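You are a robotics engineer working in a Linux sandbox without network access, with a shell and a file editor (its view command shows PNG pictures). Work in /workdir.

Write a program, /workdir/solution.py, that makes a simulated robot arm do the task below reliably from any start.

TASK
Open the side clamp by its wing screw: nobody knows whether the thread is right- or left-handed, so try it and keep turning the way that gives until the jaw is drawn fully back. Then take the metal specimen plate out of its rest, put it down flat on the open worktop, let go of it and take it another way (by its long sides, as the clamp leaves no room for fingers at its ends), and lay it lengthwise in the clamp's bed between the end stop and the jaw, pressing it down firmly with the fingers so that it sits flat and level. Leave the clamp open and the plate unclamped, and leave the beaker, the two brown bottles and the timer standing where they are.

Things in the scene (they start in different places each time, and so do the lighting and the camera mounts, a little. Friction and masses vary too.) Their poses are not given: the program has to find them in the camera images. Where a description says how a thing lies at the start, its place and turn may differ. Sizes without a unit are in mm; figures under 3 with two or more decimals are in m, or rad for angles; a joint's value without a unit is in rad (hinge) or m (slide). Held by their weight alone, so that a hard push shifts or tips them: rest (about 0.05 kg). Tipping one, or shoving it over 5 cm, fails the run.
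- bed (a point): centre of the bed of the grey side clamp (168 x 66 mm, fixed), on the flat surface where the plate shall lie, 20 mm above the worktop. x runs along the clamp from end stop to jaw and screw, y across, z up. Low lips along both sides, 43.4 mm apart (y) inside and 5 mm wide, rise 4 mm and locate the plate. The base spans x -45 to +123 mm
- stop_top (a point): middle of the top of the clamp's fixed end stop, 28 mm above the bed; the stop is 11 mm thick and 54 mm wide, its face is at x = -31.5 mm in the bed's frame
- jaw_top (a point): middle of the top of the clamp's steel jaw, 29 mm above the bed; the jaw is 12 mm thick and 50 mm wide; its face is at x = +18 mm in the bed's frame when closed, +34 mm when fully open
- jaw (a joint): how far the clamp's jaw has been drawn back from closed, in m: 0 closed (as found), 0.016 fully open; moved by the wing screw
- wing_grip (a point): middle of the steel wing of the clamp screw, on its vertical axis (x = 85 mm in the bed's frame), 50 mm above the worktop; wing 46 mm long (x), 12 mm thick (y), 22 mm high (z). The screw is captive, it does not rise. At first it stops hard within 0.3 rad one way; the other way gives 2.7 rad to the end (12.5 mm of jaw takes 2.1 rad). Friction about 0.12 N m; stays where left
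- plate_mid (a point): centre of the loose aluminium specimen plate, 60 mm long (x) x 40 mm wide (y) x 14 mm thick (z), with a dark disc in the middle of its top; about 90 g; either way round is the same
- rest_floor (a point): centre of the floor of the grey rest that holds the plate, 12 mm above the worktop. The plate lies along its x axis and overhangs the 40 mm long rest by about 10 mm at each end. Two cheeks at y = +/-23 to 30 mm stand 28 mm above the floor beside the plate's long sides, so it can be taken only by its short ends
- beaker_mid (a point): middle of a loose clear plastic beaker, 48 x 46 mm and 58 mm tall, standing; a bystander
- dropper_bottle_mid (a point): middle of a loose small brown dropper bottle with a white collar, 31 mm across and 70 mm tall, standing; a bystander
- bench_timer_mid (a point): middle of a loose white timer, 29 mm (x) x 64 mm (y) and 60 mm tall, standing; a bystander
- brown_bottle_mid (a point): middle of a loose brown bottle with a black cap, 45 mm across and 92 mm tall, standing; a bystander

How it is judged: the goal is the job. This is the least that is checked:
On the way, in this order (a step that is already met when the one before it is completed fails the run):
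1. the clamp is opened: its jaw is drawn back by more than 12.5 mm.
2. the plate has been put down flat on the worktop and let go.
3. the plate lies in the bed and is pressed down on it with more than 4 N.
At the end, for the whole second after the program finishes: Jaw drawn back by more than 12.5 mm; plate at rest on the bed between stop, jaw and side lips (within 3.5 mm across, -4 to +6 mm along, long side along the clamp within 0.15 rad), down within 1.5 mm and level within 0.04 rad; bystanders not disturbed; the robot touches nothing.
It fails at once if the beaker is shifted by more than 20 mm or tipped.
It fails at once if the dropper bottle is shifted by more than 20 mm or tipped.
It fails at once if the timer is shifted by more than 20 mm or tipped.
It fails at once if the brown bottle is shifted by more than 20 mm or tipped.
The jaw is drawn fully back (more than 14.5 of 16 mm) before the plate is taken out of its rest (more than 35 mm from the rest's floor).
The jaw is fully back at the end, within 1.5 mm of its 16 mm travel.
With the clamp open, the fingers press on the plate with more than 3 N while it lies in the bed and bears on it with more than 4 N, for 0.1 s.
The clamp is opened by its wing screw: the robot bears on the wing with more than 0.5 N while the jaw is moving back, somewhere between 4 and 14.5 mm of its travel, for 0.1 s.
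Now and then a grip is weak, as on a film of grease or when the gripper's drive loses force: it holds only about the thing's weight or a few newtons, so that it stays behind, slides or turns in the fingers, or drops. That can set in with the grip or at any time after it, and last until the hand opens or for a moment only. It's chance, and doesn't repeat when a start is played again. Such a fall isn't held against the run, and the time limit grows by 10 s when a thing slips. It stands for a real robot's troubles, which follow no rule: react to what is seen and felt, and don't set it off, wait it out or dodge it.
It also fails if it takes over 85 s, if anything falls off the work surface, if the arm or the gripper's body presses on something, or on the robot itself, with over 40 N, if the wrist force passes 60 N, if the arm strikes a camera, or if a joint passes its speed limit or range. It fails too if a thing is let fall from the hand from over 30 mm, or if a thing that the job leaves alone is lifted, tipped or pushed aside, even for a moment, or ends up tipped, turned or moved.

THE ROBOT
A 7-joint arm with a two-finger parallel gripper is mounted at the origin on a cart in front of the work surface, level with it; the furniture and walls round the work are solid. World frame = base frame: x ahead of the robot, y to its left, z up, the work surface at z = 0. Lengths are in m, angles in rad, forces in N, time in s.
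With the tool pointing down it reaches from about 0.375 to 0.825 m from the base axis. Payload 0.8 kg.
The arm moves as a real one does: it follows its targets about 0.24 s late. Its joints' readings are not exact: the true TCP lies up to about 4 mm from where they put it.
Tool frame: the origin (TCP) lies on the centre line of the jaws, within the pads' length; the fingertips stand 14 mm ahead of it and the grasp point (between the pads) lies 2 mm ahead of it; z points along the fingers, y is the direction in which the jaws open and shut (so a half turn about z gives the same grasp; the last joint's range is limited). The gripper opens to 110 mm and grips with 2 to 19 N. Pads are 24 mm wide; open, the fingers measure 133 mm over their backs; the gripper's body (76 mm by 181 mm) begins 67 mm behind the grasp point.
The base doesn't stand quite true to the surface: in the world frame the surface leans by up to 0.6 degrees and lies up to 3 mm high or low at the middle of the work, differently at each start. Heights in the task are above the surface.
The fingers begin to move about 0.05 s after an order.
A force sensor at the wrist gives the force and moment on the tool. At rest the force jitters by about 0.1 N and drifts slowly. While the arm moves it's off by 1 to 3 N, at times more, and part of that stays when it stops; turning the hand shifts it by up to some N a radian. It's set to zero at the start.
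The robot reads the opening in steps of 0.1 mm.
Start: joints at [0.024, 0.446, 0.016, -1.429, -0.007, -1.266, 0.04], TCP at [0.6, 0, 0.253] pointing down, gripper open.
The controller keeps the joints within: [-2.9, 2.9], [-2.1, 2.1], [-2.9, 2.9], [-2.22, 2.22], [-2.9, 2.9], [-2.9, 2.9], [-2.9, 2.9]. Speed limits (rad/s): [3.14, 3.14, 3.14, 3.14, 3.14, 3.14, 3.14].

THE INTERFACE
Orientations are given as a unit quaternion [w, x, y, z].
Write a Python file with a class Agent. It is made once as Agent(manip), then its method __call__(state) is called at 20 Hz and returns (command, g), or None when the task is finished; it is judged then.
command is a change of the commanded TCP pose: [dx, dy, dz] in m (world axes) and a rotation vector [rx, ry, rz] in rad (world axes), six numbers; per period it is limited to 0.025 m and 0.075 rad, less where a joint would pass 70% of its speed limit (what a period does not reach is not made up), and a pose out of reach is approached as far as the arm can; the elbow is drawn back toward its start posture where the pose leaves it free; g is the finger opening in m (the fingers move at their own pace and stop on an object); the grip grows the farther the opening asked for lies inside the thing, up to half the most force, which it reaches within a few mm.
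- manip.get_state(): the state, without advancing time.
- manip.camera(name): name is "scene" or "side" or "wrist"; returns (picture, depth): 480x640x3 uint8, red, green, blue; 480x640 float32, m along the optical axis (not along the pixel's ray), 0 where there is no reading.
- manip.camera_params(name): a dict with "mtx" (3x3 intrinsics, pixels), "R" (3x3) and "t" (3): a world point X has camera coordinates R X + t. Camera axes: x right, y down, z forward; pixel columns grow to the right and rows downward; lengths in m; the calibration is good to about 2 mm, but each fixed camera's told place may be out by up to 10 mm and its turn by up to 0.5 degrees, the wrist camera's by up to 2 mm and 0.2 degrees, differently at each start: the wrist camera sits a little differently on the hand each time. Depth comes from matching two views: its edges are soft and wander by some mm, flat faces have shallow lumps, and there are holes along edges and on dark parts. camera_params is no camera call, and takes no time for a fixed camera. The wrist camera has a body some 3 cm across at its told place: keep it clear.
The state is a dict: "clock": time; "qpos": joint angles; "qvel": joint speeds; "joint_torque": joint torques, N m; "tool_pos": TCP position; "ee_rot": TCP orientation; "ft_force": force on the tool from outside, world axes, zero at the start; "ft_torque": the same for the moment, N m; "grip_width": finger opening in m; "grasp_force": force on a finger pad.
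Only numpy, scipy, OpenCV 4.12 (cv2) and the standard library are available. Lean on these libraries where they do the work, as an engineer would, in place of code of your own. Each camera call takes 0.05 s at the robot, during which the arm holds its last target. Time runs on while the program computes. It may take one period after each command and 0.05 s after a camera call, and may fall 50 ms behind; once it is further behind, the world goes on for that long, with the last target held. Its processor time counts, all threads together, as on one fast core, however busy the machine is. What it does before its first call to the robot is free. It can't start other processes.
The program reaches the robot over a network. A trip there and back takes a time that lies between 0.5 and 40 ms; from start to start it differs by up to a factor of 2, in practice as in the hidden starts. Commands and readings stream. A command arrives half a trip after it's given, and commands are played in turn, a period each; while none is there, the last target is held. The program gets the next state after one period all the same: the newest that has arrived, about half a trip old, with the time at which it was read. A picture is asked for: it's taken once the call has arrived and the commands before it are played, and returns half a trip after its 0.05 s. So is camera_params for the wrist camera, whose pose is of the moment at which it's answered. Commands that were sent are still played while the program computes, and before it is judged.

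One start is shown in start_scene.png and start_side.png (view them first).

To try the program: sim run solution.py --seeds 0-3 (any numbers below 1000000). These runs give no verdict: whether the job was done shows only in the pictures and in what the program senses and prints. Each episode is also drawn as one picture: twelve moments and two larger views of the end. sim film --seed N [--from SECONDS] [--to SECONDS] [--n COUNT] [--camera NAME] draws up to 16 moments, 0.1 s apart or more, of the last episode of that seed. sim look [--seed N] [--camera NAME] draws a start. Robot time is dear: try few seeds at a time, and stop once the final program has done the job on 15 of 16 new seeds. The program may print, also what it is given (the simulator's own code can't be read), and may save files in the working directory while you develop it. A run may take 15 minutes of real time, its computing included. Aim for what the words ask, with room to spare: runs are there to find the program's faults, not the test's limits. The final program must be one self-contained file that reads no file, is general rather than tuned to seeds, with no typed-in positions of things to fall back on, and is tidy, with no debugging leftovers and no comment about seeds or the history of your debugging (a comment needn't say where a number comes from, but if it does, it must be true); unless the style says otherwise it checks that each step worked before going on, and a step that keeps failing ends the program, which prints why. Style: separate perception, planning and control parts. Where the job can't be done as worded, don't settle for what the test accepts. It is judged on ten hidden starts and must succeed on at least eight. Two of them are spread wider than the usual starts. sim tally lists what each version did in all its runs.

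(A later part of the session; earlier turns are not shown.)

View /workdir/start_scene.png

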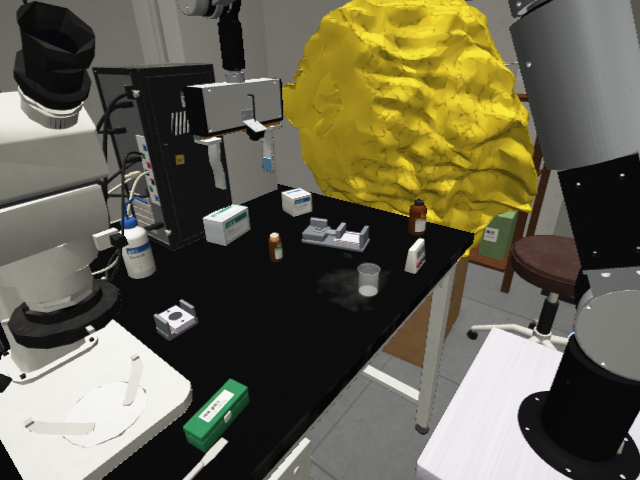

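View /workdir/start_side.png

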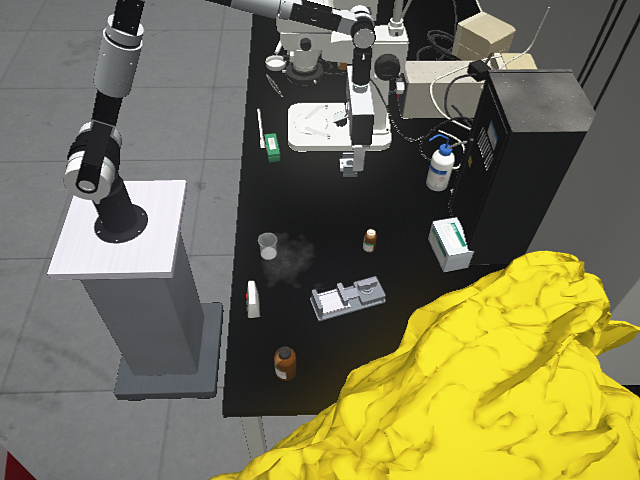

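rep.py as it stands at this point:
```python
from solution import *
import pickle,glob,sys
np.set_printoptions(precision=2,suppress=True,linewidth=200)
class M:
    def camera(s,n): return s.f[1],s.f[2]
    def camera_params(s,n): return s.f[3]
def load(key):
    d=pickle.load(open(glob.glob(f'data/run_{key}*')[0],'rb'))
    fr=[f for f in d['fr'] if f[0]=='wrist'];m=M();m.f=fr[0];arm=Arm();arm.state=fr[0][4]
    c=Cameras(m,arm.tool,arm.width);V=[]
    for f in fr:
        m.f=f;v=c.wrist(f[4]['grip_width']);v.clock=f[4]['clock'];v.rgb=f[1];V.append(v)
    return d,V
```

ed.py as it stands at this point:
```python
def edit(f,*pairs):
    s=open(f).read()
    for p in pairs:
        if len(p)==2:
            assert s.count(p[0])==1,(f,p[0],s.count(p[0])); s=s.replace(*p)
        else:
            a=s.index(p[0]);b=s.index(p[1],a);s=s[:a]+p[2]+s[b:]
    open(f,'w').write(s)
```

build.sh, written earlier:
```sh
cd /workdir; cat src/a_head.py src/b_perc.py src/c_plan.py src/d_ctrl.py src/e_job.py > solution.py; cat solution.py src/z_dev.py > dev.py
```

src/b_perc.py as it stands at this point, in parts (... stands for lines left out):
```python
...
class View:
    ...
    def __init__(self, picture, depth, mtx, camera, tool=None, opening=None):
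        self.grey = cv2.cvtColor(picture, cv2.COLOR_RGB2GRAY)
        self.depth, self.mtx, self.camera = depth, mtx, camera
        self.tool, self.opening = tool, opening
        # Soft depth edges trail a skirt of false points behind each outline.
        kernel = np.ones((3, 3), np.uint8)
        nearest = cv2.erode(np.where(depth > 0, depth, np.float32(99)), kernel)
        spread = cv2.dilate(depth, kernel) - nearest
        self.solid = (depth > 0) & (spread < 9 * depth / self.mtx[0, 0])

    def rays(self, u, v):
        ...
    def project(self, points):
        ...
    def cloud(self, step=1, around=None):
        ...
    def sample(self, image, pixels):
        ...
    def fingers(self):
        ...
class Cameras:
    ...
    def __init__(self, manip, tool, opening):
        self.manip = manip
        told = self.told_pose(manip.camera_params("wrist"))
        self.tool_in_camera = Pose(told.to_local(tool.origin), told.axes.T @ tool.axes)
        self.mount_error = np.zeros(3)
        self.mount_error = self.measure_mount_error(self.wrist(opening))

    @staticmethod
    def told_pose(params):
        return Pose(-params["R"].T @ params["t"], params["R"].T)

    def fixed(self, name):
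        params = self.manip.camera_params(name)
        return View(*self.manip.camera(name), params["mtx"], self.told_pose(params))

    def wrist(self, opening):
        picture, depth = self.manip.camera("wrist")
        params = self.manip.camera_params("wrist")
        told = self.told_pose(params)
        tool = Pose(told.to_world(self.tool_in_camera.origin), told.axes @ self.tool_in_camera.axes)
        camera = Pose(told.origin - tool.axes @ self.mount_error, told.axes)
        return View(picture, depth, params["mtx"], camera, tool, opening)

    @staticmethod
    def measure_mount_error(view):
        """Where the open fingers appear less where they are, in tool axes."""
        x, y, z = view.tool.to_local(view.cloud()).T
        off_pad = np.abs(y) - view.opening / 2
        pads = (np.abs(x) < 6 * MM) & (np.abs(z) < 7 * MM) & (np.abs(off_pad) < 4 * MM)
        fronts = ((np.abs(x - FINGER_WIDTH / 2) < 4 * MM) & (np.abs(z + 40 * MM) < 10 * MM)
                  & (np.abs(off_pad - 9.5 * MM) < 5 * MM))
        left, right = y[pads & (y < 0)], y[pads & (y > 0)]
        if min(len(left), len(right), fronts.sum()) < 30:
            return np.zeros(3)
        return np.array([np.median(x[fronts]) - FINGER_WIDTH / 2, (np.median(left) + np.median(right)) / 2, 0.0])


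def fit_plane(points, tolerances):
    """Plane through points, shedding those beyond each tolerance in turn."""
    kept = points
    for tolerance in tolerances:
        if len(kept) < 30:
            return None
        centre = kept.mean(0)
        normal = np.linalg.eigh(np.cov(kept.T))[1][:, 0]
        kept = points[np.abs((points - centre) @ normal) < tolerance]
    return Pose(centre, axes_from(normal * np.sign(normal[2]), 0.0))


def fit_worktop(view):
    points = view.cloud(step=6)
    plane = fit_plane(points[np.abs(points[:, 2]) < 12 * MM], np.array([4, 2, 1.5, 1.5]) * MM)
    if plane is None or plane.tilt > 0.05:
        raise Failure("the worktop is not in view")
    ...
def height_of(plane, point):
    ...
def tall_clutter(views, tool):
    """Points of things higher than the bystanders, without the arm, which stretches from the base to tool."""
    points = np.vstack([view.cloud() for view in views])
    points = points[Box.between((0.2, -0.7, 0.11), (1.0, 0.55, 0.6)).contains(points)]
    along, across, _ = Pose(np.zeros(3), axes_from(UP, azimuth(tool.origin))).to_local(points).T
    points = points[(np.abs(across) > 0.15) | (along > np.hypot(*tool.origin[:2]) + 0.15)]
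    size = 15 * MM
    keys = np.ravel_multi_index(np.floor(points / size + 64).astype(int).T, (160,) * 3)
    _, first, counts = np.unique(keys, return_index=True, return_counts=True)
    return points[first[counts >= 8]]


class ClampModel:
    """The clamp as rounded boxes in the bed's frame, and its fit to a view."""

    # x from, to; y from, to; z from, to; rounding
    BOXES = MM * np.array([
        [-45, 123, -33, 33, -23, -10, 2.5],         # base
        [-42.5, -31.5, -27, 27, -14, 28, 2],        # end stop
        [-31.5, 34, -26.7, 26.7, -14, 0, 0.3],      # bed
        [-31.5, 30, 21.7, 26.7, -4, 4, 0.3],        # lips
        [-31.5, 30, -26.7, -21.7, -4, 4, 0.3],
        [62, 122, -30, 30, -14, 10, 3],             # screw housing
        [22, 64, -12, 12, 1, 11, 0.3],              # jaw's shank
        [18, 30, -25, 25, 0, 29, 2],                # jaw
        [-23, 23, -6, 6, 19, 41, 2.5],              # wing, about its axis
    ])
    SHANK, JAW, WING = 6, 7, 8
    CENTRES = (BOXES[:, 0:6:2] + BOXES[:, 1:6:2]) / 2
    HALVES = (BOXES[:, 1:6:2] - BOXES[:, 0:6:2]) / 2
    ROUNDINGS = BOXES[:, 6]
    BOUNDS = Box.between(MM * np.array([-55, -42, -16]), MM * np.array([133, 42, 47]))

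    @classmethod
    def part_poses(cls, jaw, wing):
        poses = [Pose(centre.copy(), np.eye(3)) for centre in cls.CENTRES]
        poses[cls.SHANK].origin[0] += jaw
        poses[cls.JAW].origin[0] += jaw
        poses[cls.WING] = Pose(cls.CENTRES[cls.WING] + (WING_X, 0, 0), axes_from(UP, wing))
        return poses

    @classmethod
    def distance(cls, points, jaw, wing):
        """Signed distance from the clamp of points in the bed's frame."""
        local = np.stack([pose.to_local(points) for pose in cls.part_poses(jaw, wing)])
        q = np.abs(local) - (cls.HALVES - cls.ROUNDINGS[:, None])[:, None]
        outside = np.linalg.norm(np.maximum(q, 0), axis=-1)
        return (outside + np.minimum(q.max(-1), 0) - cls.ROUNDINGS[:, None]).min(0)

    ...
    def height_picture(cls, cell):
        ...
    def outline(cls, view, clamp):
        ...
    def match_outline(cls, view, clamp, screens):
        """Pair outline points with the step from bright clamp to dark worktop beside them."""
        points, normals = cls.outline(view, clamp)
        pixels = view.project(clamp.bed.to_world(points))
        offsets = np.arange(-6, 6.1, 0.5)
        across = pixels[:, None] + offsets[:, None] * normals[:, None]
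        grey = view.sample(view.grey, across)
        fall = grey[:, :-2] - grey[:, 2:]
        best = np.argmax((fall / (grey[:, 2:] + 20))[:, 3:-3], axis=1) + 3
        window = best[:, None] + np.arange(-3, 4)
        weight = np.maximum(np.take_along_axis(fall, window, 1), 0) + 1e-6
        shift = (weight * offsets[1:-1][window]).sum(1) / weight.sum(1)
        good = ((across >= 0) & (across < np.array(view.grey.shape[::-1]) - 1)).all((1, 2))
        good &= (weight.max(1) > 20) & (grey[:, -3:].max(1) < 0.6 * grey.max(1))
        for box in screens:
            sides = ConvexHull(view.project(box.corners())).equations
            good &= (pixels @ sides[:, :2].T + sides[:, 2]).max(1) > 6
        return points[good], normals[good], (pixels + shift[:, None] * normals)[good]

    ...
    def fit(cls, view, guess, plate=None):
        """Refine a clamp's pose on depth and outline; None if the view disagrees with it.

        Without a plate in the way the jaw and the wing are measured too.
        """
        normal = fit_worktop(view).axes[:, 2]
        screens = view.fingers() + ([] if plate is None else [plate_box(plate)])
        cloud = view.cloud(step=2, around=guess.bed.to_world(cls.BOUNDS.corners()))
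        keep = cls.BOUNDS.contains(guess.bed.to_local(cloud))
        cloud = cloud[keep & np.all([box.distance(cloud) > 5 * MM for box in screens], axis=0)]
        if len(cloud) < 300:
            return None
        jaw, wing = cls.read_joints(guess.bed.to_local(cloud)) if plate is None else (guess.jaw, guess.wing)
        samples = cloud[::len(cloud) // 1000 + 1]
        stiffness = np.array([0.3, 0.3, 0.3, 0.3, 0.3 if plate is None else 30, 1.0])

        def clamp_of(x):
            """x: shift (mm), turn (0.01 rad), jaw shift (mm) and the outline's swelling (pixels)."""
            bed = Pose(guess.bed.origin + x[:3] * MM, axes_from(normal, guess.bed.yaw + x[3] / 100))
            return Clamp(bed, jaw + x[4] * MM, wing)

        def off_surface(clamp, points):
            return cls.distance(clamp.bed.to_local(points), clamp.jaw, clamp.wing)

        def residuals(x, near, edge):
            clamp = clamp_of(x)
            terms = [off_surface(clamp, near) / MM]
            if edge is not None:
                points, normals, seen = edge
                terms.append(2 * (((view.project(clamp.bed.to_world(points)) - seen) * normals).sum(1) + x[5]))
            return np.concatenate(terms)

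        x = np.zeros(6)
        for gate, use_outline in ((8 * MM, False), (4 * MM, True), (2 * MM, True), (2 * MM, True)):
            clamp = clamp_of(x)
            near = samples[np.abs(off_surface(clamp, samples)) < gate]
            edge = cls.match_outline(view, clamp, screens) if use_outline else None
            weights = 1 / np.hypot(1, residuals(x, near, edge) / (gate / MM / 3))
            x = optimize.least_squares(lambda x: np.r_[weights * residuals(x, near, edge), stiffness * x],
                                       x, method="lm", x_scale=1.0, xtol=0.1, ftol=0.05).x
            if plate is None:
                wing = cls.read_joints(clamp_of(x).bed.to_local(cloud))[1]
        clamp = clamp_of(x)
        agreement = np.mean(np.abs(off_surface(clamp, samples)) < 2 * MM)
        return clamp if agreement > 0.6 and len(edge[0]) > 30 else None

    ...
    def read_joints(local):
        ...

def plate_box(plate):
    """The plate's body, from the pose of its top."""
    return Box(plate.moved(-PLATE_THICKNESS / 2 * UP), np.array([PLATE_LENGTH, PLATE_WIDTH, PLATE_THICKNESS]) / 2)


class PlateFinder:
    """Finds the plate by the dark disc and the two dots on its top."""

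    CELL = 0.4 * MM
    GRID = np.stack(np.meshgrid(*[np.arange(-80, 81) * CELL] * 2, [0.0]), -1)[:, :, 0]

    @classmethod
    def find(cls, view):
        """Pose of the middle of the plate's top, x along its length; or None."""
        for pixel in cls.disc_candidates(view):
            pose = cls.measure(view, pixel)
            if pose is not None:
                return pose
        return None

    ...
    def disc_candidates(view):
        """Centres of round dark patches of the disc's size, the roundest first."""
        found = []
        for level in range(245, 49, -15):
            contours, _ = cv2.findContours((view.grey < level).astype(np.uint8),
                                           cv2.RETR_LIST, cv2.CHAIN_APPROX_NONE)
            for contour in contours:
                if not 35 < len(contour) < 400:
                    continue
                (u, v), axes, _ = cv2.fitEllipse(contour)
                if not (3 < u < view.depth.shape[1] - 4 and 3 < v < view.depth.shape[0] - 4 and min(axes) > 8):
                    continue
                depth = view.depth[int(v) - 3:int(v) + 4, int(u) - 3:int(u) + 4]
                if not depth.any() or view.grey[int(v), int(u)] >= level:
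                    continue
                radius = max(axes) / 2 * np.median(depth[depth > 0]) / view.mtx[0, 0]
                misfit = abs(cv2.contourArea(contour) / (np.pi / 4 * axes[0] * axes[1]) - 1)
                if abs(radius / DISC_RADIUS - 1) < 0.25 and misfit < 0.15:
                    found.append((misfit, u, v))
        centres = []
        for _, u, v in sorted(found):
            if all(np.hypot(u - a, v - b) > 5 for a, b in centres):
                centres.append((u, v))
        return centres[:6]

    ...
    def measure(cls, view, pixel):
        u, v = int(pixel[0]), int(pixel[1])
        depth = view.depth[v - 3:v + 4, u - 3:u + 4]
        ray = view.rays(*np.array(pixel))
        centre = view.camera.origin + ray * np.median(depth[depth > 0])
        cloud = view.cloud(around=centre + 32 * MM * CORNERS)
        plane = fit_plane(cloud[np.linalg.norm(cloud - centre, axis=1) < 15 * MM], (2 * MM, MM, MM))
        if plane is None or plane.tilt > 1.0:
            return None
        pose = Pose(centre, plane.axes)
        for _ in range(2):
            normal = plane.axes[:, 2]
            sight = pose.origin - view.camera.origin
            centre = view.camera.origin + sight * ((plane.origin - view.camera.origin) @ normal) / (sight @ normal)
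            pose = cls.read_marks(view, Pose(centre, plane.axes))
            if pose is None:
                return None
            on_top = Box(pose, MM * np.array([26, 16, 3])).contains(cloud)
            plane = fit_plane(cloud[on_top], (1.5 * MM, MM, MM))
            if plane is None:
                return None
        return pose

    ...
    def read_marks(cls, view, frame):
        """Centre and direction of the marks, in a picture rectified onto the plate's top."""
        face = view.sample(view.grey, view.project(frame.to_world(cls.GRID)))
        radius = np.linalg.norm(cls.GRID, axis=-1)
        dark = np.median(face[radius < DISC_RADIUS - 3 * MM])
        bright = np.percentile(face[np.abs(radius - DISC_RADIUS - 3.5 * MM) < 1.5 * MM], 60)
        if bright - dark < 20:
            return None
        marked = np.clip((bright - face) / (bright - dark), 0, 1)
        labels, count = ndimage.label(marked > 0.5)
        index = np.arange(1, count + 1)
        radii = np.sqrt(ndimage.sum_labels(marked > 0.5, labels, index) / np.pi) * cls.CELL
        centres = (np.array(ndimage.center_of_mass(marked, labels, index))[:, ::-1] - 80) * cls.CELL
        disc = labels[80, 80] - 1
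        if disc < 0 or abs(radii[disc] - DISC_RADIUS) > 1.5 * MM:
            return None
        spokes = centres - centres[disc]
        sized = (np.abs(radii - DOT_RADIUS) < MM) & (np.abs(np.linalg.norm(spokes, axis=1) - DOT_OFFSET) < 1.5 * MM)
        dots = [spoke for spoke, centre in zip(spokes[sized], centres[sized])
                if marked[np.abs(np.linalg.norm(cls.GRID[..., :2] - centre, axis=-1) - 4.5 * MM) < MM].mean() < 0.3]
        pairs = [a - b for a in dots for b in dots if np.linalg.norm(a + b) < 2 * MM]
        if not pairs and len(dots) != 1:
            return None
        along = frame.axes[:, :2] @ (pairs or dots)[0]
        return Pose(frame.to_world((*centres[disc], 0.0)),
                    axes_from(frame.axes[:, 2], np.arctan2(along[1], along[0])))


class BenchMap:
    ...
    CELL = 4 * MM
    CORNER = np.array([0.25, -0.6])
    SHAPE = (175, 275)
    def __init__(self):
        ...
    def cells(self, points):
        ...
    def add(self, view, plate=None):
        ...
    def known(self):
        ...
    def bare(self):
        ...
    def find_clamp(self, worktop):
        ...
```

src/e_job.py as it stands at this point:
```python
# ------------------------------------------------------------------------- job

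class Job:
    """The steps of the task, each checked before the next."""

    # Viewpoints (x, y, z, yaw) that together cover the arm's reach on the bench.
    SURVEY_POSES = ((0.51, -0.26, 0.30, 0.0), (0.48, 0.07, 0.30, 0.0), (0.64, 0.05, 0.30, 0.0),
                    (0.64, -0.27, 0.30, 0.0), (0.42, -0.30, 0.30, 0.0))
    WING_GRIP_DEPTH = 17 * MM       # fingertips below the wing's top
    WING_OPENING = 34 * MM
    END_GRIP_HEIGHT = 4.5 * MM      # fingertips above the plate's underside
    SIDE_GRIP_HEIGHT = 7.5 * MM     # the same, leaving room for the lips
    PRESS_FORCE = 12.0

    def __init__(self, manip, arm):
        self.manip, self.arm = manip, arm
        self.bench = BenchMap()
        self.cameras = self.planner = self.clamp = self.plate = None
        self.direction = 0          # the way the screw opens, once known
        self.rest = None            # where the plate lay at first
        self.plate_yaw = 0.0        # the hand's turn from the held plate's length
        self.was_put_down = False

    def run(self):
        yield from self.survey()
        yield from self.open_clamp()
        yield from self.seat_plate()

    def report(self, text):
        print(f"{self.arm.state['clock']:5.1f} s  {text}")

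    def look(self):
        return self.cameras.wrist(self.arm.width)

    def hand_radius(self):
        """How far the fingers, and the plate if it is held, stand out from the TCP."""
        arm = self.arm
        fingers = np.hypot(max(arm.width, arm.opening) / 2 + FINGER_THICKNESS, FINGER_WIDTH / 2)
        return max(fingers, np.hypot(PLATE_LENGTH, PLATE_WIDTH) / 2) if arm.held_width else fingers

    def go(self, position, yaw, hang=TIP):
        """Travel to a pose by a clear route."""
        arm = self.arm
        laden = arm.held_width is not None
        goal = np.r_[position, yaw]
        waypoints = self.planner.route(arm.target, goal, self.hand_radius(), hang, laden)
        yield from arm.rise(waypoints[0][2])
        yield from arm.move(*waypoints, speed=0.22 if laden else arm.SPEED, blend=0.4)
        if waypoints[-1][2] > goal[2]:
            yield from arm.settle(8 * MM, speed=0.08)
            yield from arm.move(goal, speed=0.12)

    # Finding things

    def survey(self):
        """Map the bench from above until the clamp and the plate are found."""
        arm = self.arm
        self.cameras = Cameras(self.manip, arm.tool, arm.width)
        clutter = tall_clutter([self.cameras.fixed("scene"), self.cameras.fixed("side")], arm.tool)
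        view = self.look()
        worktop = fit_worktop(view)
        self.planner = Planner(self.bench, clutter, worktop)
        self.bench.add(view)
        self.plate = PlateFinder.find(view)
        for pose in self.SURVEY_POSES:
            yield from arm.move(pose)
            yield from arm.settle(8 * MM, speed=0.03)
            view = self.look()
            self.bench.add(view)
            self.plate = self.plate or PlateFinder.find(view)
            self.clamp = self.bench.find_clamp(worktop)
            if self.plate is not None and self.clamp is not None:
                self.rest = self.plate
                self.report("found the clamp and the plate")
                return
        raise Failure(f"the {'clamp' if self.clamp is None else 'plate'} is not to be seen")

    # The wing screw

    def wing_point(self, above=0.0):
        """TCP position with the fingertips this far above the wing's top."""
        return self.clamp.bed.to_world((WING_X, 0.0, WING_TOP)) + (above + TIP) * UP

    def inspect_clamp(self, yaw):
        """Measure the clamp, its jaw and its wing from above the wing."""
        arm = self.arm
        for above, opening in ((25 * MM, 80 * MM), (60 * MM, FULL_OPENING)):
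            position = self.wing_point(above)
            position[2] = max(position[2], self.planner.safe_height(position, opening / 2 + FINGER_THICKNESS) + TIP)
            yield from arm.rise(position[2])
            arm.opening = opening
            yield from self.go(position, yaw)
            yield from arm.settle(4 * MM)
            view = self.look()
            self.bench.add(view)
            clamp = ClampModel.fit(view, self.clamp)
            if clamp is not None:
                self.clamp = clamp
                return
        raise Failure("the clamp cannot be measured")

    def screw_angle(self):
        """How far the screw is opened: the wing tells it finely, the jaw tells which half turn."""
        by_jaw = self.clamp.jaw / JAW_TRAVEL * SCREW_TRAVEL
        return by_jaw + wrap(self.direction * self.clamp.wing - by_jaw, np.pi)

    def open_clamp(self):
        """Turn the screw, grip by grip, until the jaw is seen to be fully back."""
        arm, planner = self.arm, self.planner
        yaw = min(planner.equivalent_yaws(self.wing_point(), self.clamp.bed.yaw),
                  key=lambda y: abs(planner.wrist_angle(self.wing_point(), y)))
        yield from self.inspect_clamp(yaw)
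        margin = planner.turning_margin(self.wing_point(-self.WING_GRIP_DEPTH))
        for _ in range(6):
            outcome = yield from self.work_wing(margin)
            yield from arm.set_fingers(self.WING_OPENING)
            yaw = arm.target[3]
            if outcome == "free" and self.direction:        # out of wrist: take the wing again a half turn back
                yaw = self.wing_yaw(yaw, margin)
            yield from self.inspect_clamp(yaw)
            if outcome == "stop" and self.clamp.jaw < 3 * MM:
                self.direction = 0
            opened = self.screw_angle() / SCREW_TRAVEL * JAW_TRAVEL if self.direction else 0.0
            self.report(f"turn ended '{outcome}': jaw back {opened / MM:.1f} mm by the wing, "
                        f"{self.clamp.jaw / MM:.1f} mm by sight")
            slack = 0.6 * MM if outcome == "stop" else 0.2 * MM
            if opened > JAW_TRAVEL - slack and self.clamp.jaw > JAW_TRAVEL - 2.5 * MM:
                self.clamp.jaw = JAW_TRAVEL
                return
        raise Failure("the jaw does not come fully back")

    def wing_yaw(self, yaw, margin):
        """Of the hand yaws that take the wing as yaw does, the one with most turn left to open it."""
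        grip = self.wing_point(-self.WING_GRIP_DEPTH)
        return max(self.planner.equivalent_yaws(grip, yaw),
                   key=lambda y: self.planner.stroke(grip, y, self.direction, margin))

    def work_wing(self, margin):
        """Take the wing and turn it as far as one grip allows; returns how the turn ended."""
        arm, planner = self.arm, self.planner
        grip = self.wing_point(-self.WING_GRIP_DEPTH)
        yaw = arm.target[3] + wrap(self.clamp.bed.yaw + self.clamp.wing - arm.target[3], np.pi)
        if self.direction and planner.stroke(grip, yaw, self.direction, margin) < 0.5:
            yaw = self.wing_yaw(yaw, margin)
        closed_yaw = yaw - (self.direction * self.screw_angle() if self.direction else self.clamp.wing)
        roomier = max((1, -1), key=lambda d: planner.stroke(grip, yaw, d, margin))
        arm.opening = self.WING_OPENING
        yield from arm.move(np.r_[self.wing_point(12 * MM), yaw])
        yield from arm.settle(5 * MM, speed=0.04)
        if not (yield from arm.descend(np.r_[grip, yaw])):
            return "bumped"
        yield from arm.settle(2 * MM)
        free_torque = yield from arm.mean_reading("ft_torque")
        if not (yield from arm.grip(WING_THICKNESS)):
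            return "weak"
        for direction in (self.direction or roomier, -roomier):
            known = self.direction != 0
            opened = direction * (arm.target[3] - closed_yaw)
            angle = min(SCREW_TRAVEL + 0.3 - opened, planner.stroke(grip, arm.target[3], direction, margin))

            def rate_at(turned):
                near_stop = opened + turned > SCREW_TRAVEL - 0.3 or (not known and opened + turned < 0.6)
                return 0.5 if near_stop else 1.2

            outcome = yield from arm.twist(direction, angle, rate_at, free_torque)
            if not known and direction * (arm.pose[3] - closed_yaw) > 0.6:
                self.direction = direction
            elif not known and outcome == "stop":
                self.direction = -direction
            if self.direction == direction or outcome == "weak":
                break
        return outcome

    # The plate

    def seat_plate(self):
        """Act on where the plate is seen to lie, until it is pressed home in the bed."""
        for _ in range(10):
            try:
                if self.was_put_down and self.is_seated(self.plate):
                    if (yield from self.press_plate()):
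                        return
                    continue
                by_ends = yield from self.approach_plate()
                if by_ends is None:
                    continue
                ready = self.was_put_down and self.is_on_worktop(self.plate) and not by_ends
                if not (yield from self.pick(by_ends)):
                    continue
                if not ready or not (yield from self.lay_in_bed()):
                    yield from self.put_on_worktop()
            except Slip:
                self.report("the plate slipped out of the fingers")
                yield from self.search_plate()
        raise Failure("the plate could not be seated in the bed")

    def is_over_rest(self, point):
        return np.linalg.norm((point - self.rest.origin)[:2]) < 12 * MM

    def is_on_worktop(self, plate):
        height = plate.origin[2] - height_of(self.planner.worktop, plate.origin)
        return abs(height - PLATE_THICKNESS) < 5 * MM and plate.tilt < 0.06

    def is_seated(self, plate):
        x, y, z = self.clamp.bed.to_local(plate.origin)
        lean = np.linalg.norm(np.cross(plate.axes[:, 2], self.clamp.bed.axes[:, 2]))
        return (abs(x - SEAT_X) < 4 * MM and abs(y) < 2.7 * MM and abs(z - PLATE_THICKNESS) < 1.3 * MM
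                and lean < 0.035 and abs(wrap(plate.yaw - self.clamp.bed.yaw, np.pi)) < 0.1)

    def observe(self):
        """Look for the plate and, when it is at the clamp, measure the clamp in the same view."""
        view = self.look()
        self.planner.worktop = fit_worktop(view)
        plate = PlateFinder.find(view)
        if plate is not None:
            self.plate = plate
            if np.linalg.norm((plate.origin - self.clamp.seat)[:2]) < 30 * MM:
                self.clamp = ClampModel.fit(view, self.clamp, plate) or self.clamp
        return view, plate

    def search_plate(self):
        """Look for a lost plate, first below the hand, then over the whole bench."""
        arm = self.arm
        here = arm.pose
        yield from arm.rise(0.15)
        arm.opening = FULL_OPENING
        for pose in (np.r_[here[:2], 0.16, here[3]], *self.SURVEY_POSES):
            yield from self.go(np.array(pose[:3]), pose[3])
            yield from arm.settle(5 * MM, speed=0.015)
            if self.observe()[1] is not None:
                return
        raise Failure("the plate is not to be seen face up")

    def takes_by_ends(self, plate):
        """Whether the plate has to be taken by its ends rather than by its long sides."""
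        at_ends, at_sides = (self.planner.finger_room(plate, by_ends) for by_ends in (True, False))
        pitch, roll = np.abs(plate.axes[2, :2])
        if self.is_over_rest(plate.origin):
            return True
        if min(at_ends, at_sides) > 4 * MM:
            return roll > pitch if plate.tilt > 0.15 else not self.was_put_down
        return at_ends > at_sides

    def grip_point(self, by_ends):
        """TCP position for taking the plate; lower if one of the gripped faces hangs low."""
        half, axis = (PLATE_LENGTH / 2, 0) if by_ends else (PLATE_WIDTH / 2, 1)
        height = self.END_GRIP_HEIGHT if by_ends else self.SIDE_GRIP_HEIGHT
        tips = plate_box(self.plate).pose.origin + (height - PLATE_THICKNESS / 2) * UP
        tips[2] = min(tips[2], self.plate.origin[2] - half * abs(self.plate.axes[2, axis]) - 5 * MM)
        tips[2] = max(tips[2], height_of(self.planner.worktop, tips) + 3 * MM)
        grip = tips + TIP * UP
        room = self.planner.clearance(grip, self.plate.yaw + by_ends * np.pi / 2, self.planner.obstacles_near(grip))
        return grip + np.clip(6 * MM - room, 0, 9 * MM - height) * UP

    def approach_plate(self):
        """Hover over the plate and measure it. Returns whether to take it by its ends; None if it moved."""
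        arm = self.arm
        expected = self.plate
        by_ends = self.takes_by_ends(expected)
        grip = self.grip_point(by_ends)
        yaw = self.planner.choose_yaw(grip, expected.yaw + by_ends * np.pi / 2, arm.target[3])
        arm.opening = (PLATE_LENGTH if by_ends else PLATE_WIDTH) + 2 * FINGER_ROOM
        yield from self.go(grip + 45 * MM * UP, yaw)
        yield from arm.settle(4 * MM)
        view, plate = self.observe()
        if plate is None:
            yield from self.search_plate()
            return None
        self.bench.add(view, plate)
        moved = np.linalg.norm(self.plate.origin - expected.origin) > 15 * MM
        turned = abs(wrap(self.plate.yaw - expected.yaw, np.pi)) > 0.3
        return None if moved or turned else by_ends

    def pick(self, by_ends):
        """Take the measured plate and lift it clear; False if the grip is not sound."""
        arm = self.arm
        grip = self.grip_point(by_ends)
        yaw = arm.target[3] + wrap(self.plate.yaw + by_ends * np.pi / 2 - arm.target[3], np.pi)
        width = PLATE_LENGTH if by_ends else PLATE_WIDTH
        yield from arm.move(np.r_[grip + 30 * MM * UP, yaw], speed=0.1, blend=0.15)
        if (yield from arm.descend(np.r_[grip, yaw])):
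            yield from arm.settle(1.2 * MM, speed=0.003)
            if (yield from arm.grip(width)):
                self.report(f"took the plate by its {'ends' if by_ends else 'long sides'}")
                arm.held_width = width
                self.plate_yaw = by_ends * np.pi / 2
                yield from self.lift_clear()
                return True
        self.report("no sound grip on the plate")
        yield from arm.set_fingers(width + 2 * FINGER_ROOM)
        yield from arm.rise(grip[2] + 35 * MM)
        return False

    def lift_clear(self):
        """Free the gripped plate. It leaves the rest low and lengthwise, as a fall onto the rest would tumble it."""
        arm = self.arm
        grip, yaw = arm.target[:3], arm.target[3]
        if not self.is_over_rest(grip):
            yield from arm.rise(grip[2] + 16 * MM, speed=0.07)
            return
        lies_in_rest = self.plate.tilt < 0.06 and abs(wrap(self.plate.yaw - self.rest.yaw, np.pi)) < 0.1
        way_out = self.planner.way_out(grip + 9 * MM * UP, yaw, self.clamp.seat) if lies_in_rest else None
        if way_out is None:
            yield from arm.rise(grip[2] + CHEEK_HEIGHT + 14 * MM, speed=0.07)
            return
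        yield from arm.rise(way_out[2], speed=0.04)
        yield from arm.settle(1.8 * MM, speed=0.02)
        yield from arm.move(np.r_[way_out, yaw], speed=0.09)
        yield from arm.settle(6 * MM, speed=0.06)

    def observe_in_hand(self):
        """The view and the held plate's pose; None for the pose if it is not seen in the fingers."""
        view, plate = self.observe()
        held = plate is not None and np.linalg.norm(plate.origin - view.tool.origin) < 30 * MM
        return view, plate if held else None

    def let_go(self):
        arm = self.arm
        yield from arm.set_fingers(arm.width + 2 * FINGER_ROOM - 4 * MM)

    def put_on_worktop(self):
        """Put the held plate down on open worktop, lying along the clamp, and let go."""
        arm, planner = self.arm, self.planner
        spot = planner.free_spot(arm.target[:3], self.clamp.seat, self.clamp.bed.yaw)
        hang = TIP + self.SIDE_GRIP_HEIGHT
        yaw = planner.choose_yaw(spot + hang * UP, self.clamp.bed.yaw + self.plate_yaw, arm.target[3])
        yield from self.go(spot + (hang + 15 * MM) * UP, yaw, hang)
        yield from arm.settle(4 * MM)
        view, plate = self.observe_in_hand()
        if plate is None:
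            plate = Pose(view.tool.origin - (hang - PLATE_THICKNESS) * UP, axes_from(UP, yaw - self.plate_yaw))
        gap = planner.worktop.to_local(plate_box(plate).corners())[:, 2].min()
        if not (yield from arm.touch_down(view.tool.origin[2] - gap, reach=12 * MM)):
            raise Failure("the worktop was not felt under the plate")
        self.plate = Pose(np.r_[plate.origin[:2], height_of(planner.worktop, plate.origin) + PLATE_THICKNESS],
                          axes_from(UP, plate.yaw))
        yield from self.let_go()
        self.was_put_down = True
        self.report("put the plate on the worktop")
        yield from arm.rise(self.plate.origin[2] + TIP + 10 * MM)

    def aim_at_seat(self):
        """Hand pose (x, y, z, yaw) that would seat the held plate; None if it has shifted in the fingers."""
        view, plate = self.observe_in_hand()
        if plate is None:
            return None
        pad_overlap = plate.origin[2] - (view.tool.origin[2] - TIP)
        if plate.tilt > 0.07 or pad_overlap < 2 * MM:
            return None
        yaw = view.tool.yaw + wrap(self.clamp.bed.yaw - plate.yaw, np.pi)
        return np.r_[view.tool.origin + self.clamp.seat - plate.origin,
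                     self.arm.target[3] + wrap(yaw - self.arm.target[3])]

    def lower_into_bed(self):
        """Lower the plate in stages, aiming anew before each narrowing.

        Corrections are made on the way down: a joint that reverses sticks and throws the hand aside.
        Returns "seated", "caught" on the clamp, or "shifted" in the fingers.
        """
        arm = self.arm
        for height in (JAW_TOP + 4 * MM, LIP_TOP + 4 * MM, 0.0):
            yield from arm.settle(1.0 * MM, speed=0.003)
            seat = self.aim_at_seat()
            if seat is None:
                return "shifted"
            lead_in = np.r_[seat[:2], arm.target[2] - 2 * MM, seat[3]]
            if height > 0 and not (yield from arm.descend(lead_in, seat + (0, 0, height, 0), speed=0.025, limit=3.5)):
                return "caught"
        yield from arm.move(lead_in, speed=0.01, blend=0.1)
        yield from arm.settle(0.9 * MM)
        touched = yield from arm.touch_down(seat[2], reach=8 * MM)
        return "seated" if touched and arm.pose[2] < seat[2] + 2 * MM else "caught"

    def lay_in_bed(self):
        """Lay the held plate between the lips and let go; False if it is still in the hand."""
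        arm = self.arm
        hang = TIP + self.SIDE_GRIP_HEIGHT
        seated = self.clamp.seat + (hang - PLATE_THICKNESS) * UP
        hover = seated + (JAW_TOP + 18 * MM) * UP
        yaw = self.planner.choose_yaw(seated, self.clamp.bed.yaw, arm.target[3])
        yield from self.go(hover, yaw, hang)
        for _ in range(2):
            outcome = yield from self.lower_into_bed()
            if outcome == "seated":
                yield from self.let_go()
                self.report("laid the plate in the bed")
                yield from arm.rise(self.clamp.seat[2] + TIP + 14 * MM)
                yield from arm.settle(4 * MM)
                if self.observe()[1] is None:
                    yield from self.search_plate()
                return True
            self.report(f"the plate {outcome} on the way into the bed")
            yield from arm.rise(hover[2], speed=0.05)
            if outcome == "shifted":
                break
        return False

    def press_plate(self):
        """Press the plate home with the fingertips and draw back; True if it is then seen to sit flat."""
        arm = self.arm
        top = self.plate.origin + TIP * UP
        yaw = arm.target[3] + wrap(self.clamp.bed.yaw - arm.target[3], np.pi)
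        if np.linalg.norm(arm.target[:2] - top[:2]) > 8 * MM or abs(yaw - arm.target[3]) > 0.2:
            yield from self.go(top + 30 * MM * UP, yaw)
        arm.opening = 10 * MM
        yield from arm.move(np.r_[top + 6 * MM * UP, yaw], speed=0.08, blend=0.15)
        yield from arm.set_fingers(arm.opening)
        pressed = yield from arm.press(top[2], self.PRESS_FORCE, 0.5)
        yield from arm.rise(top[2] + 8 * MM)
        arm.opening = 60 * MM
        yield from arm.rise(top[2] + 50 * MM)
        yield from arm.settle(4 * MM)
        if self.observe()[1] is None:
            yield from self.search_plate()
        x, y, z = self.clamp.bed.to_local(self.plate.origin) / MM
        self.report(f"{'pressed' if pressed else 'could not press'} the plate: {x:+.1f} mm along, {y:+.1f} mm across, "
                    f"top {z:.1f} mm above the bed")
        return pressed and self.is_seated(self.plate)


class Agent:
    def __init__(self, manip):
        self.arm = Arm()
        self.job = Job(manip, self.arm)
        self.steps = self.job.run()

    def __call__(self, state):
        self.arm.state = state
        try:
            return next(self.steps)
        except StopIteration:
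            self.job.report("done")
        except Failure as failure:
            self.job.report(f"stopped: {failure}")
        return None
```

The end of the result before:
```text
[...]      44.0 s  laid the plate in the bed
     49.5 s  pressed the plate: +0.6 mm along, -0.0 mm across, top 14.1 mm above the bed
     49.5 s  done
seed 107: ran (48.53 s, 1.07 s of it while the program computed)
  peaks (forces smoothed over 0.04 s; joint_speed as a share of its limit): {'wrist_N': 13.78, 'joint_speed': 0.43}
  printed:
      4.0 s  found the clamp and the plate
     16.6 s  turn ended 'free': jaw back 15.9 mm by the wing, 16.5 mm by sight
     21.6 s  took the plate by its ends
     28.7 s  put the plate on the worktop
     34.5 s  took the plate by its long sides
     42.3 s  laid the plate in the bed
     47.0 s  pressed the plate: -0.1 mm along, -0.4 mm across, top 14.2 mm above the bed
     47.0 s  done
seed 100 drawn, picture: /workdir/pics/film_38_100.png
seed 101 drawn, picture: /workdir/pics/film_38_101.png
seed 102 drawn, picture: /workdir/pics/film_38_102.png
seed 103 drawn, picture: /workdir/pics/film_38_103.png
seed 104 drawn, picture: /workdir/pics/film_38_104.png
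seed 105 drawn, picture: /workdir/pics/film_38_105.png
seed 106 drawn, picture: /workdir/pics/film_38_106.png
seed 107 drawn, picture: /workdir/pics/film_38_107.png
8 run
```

```bash
cd /workdir; wc -l src/*.py solution.py; grep -E "^\s*(def|class) " solution.py | sed 's/(.*//' | sort | uniq -d; rm -f data/run_*; sim run dev.py --seeds 104 | head -22; cat > t7.py <<'E'
from rep import *
d,V=load('')
for i,v in enumerate(V[:12]): print(i,round(v.clock,1),PlateFinder.find(v) is not None,np.round(PlateFinder.disc_candidates(v)).tolist())
I=[v.rgb[...,::-1] for v in V[6:9]]
cv2.imwrite('m.png',np.hstack(I))
E
python3 t7.py
```

View /workdir/m.png

```text
   128 src/a_head.py
   439 src/b_perc.py
   159 src/c_plan.py
   173 src/d_ctrl.py
   435 src/e_job.py
    71 src/z_dev.py
  1334 solution.py
  2739 total
    def __init__
    def distance
seed 104: ran (50.12 s, 0.92 s of it while the program computed)
  peaks (forces smoothed over 0.04 s; joint_speed as a share of its limit): {'wrist_N': 12.99, 'joint_speed': 0.5}
  printed:
      3.8 s  found the clamp and the plate
     15.6 s  turn ended 'free': jaw back 13.0 mm by the wing, 13.6 mm by sight
     20.6 s  turn ended 'stop': jaw back 16.0 mm by the wing, 16.6 mm by sight
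          obs none
          obs 24.9 tool [  0.7   0.4 133.9] tilt 0.021 bed [ 228.2 -341.9    7.4] yaw 0.156 [487.  111.9  21. ]
          obs none
          obs 27.5 tool [ 1.000e-01 -5.000e-01  1.339e+02] tilt 0.025 bed [ 228.2 -341.8    7.4] yaw 0.157 [487.  111.9  21. ]
          obs none
          obs 30.1 tool [  0.2  -0.4 133.9] tilt 0.024 bed [ 228.2 -341.8    7.4] yaw 0.156 [487.  111.9  21. ]
          obs none
          obs 32.7 tool [ -0.4  -0.6 134. ] tilt 0.021 bed [ 228.2 -342.     7.4] yaw 0.156 [487.  111.9  21. ]
          obs none
          obs 35.3 tool [  0.4  -0.4 134. ] tilt 0.018 bed [ 228.2 -341.9    7.4] yaw 0.156 [487.  111.9  21. ]
          obs none
          obs 38.0 tool [  0.2  -0.5 134. ] tilt 0.019 bed [ 228.3 -341.8    7.5] yaw 0.154 [487.  111.9  21. ]
          obs none
          obs 40.6 tool [  0.2  -0.5 134. ] tilt 0.020 bed [ 228.2 -341.8    7.4] yaw 0.156 [487.  111.9  21. ]
          obs none
          obs 43.2 tool [  0.3  -0.5 134. ] tilt 0.017 bed [ 228.2 -341.9    7.4] yaw 0.156 [487.  111.9  21. ]
0 0.0 False []
1 0.0 False []
2 1.9 True [[358.0, 110.0], [602.0, 446.0]]
3 3.8 False [[6.0, 183.0]]
4 5.7 False [[366.0, 269.0]]
5 15.6 False []
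6 20.6 False [[362.0, 269.0]]
7 23.4 False [[345.0, 285.0]]
8 24.9 True [[337.0, 234.0]]
9 26.0 False [[343.0, 285.0]]
10 27.5 True [[336.0, 235.0], [207.0, 340.0]]
11 28.6 False [[343.0, 285.0]]
```

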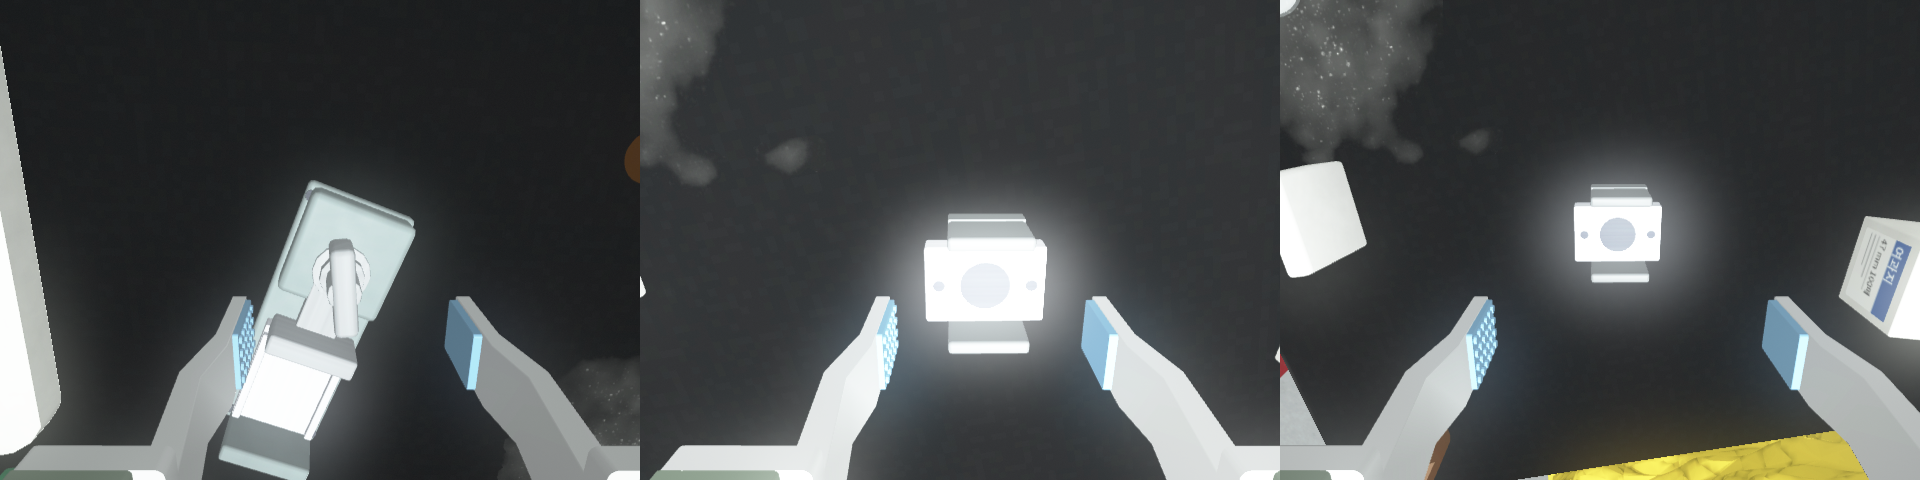

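```bash
cd /workdir; mkdir -p keep; mv data/run_* keep/; python3 - <<'E'
from ed import edit
edit('src/b_perc.py',
("        self.grey = cv2.cvtColor(picture, cv2.COLOR_RGB2GRAY)\n","        self.grey = np.minimum.reduce(cv2.split(picture))       # the darkest channel stands glare best\n"),
("< 0.6 * grey.max(1))","< 0.75 * grey.max(1))"),
("return clamp if agreement > 0.6 and len(edge[0]) > 30 else None","return clamp if agreement > 0.6 else None"),
('"""Finds the plate by the dark disc and the two dots on its top."""','"""Finds the plate by the disc and two dots on its top or, where those do not show, by its shape."""'),
("    GRID = np.stack(np.meshgrid(*[np.arange(-80, 81) * CELL] * 2, [0.0]), -1)[:, :, 0]\n",
 "    MIDDLE = 115\n    GRID = np.stack(np.meshgrid(*[np.arange(-MIDDLE, MIDDLE + 1) * CELL] * 2, [0.0]), -1)[:, :, 0]\n"),
("        for pixel in cls.disc_candidates(view):","    @staticmethod\n    def disc_candidates",'''        for candidates, read in ((cls.disc_candidates, cls.read_marks), (cls.flat_candidates, cls.read_shape)):
            for pixel in candidates(view):
                pose = cls.measure(view, pixel, read)
                if pose is not None:
                    return pose
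        return None

'''),
("for level in range(245, 49, -15):","for level in (251, *range(245, 49, -15)):"),
("    @classmethod\n    def measure(cls, view, pixel):\n","        ray = view.rays(",'''    @staticmethod
    def flat_candidates(view):
        """Centres of bright, smooth patches of about the plate's area that lie low or in the hand."""
        depth = cv2.medianBlur(view.depth, 5)
        bend = np.abs(cv2.Laplacian(cv2.GaussianBlur(depth, (0, 0), 1.5), -1))
        smooth = (depth > 0) & (bend < 0.25 * depth / view.mtx[0, 0])
        _, labels, stats, centres = cv2.connectedComponentsWithStats(smooth.astype(np.uint8), connectivity=4)
        found = []
        for label in np.nonzero(stats[:, cv2.CC_STAT_AREA] > 400)[0][1:]:
            u, v = centres[label]
            distance = depth[int(v), int(u)]
            area = stats[label, cv2.CC_STAT_AREA] * (distance / view.mtx[0, 0]) ** 2
            point = view.camera.origin + view.rays(u, v) * distance
            if (0.25 < area / (PLATE_LENGTH * PLATE_WIDTH) < 1.3 and np.median(view.grey[labels == label]) > 110
                    and (0 < point[2] < 50 * MM or np.linalg.norm(point - view.tool.origin) < 30 * MM)):
                found.append((u, v))
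        return found

    @staticmethod
    def measure(view, pixel, read):
        """Fit the plane at a pixel and let read find the plate in it."""
        u, v = int(pixel[0]), int(pixel[1])
        depth = view.depth[v - 3:v + 4, u - 3:u + 4]
        if not depth.any():
            return None
'''),
("pose = cls.read_marks(view, Pose(centre, plane.axes))","pose = read(view, Pose(centre, plane.axes))"),
("if bright - dark < 20:","if bright - dark < 7:"),
("[:, ::-1] - 80) * cls.CELL","[:, ::-1] - cls.MIDDLE) * cls.CELL"),
("labels[80, 80]","labels[cls.MIDDLE, cls.MIDDLE]"),
('''        along = frame.axes[:, :2] @ (pairs or dots)[0]
        return Pose(frame.to_world((*centres[disc], 0.0)),
                    axes_from(frame.axes[:, 2], np.arctan2(along[1], along[0])))
''','''        return cls.pose_in(frame, centres[disc], (pairs or dots)[0])

    @classmethod
    def read_shape(cls, view, frame):
        """Centre and direction of a raised rectangle of the plate's size, in depth rectified onto its top."""
        points = frame.to_world(cls.GRID)
        depth = view.sample(cv2.medianBlur(view.depth, 5), view.project(points))
        sunk = np.where(depth > 0, depth - view.camera.to_local(points)[..., 2], np.nan)
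        labels, _ = ndimage.label(ndimage.binary_opening(np.abs(sunk) < 3 * MM, iterations=8))
        face = labels == labels[cls.MIDDLE, cls.MIDDLE]
        if labels[cls.MIDDLE, cls.MIDDLE] == 0:
            return None
        centre, size, degrees = cv2.minAreaRect(cls.GRID[face, :2].astype(np.float32) / MM)
        along = heading(np.radians(degrees + (90 if size[1] > size[0] else 0)))
        pose = cls.pose_in(frame, np.array(centre) * MM, along[:2])
        outside = plate_box(pose).distance(points)
        around = sunk[np.abs(outside - 5 * MM) < MM]
        fits = (-5 < max(size) - PLATE_LENGTH / MM < 2 and -5 < min(size) - PLATE_WIDTH / MM < 2
                and face.sum() * (cls.CELL / MM) ** 2 > 0.75 * size[0] * size[1])
        return pose if fits and np.mean(around > 4 * MM) > 0.3 else None

    @staticmethod
    def pose_in(frame, centre, along):
        return Pose(frame.to_world((*centre, 0.0)), axes_from(frame.axes[:, 2], azimuth(frame.axes[:, :2] @ along)))
'''))
edit('src/b_perc.py',("np.nonzero(stats[:, cv2.CC_STAT_AREA] > 400)[0][1:]","1 + np.nonzero(stats[1:, cv2.CC_STAT_AREA] > 400)[0]"))
edit('src/e_job.py',('"the plate is not to be seen face up"','"the plate is not to be seen lying anywhere"'))
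E
sh build.sh; sim run dev.py --seeds 104,11,13,21 | grep -v " obs [0-9]"; cp keep/* data/ -n 2>/dev/null
cat > t8.py <<'E'
from rep import *
import os,time
P=PlateFinder
def by(v,c,r):
    out=[p for p in (P.measure(v,px,r) for px in c(v)) if p is not None];return out
for f in sorted(glob.glob('data/run_*')):
    d,V=load(os.path.basename(f)[4:-4]);print(f)
    for i,v in enumerate(V[1:],1):
        a=by(v,P.disc_candidates,P.read_marks);t=time.time();b=by(v,P.flat_candidates,P.read_shape);t=time.time()-t
        s='  %d t%.0f marks %d shape %d (%.2fs)'%(i,v.clock,len(a),len(b),t)
        if a and b: s+=' d '+str(a[0].to_local(b[0].origin)*1e3)+' yaw %.3f'%wrap(a[0].yaw-b[0].yaw,np.pi)
        elif b: s+=' at '+str(b[0].origin*1e3)
        if a or b: print(s)
E
OMP_NUM_THREADS=1 python3 t8.py
```

```text
seed 104: ran (52.1 s, 1.47 s of it while the program computed)
  peaks (forces smoothed over 0.04 s; joint_speed as a share of its limit): {'wrist_N': 13.05, 'joint_speed': 0.5}
  printed:
      3.8 s  found the clamp and the plate
     15.6 s  turn ended 'free': jaw back 13.0 mm by the wing, 13.4 mm by sight
     20.6 s  turn ended 'stop': jaw back 16.0 mm by the wing, 16.5 mm by sight
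     26.1 s  took the plate by its ends
     31.8 s  put the plate on the worktop
     36.8 s  took the plate by its long sides
     45.3 s  laid the plate in the bed
     50.4 s  pressed the plate: +0.6 mm along, -0.3 mm across, top 14.2 mm above the bed
     50.4 s  done
    max q7 2.57 carry z 37 slid True
    saved 5252_425 mount [-1.02 -0.63  0.  ]
seed 11: ran (48.8 s, 1.35 s of it while the program computed)
  peaks (forces smoothed over 0.04 s; joint_speed as a share of its limit): {'wrist_N': 15.55, 'joint_speed': 0.4}
  printed:
      3.9 s  found the clamp and the plate
     13.2 s  turn ended 'stop': jaw back 15.9 mm by the wing, 16.0 mm by sight
     17.7 s  took the plate by its ends
     18.5 s  the plate slipped out of the fingers
     23.3 s  took the plate by its ends
     28.9 s  put the plate on the worktop
     33.5 s  took the plate by its long sides
     42.2 s  laid the plate in the bed
     47.2 s  pressed the plate: +1.3 mm along, -0.3 mm across, top 14.3 mm above the bed
     47.2 s  done
    max q7 2.07 carry z 36 slid True
    saved 5149_272 mount [-1.54  0.68  0.  ]
seed 13: ran (45.97 s, 1.37 s of it while the program computed)
  peaks (forces smoothed over 0.04 s; joint_speed as a share of its limit): {'wrist_N': 12.36, 'joint_speed': 0.41}
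  printed:
      3.9 s  found the clamp and the plate
     14.5 s  turn ended 'stop': jaw back 16.1 mm by the wing, 15.7 mm by sight
     19.2 s  took the plate by its ends
     25.2 s  put the plate on the worktop
     30.7 s  took the plate by its long sides
     38.9 s  laid the plate in the bed
     44.2 s  pressed the plate: +0.6 mm along, +0.4 mm across, top 14.1 mm above the bed
     44.2 s  done
    max q7 2.51 carry z 61 slid True
    saved 5283_144 mount [-0.33  1.24  0.  ]
seed 21: ran (50.99 s, 1.09 s of it while the program computed)
  peaks (forces smoothed over 0.04 s; joint_speed as a share of its limit): {'wrist_N': 13.69, 'joint_speed': 0.5}
  printed:
      1.9 s  found the clamp and the plate
     14.6 s  turn ended 'free': jaw back 13.8 mm by the wing, 14.3 mm by sight
     19.5 s  turn ended 'stop': jaw back 16.0 mm by the wing, 16.4 mm by sight
     24.7 s  took the plate by its ends
     30.6 s  put the plate on the worktop
     35.8 s  took the plate by its long sides
     44.0 s  laid the plate in the bed
     49.3 s  pressed the plate: -0.5 mm along, -1.4 mm across, top 14.1 mm above the bed
     49.3 s  done
    max q7 2.62 carry z 62 slid True
    saved 4942_265 mount [0.   0.35 0.  ]
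seed 11 drawn, picture: /workdir/pics/film_43_11.png
seed 13 drawn, picture: /workdir/pics/film_43_13.png
seed 21 drawn, picture: /workdir/pics/film_43_21.png
seed 104 drawn, picture: /workdir/pics/film_43_104.png
4 run
data/run_4942_265.pkl
  1 t0 marks 1 shape 0 (0.12s)
  2 t2 marks 1 shape 1 (0.12s) d [ 0.54 -0.02  0.01] yaw 0.016
  6 t22 marks 2 shape 1 (0.11s) d [0.1  0.28 0.  ] yaw 0.031
  7 t29 marks 2 shape 0 (0.04s)
  8 t33 marks 1 shape 1 (0.17s) d [0.46 0.09 0.  ] yaw 0.006
  9 t39 marks 3 shape 0 (0.07s)
  10 t40 marks 2 shape 0 (0.06s)
  11 t42 marks 1 shape 0 (0.03s)
  12 t45 marks 2 shape 0 (0.12s)
  13 t49 marks 1 shape 0 (0.07s)
data/run_5149_272.pkl
  1 t0 marks 1 shape 0 (0.11s)
  2 t2 marks 1 shape 0 (0.08s)
  6 t16 marks 1 shape 1 (0.10s) d [-0.24  0.29  0.  ] yaw -0.011
  7 t20 marks 1 shape 1 (0.09s) d [ 0.09  0.9  -0.  ] yaw 0.007
  8 t21 marks 1 shape 1 (0.10s) d [-0.5   0.03 -0.  ] yaw 0.022
  9 t27 marks 1 shape 0 (0.03s)
  10 t31 marks 1 shape 1 (0.16s) d [ 0.95 -0.33  0.  ] yaw 0.013
  11 t37 marks 1 shape 1 (0.13s) d [ 1.16 -0.12 -0.  ] yaw 0.023
  12 t39 marks 1 shape 1 (0.13s) d [ 1.42 -0.44 -0.  ] yaw 0.031
  13 t40 marks 1 shape 0 (0.10s)
  14 t43 marks 1 shape 1 (0.10s) d [-0.63 -0.09  0.  ] yaw 0.017
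  15 t47 marks 1 shape 0 (0.05s)
data/run_5252_425.pkl
  2 t2 marks 1 shape 1 (0.09s) d [0.99 1.58 0.  ] yaw -0.005
  7 t23 marks 1 shape 1 (0.13s) d [-0.06  0.7  -0.  ] yaw -0.002
  8 t30 marks 1 shape 0 (0.15s)
  9 t34 marks 1 shape 1 (0.14s) d [0.99 0.57 0.  ] yaw 0.004
  10 t40 marks 1 shape 1 (0.12s) d [ 1.01 -0.38 -0.  ] yaw -0.000
  11 t42 marks 1 shape 0 (0.06s)
  12 t43 marks 1 shape 0 (0.08s)
  13 t46 marks 1 shape 1 (0.09s) d [-0.85  0.07  0.  ] yaw 0.004
  14 t50 marks 1 shape 0 (0.06s)
data/run_5283_144.pkl
  3 t4 marks 1 shape 1 (0.10s) d [ 2.02 -0.24  0.  ] yaw 0.021
  6 t17 marks 1 shape 0 (0.09s)
  7 t23 marks 1 shape 0 (0.03s)
  8 t28 marks 1 shape 1 (0.10s) d [ 0.79  0.22 -0.  ] yaw 0.005
  9 t34 marks 1 shape 0 (0.07s)
  10 t35 marks 1 shape 0 (0.06s)
  11 t37 marks 1 shape 0 (0.08s)
  12 t40 marks 1 shape 0 (0.10s)
  13 t44 marks 1 shape 0 (0.07s)
```

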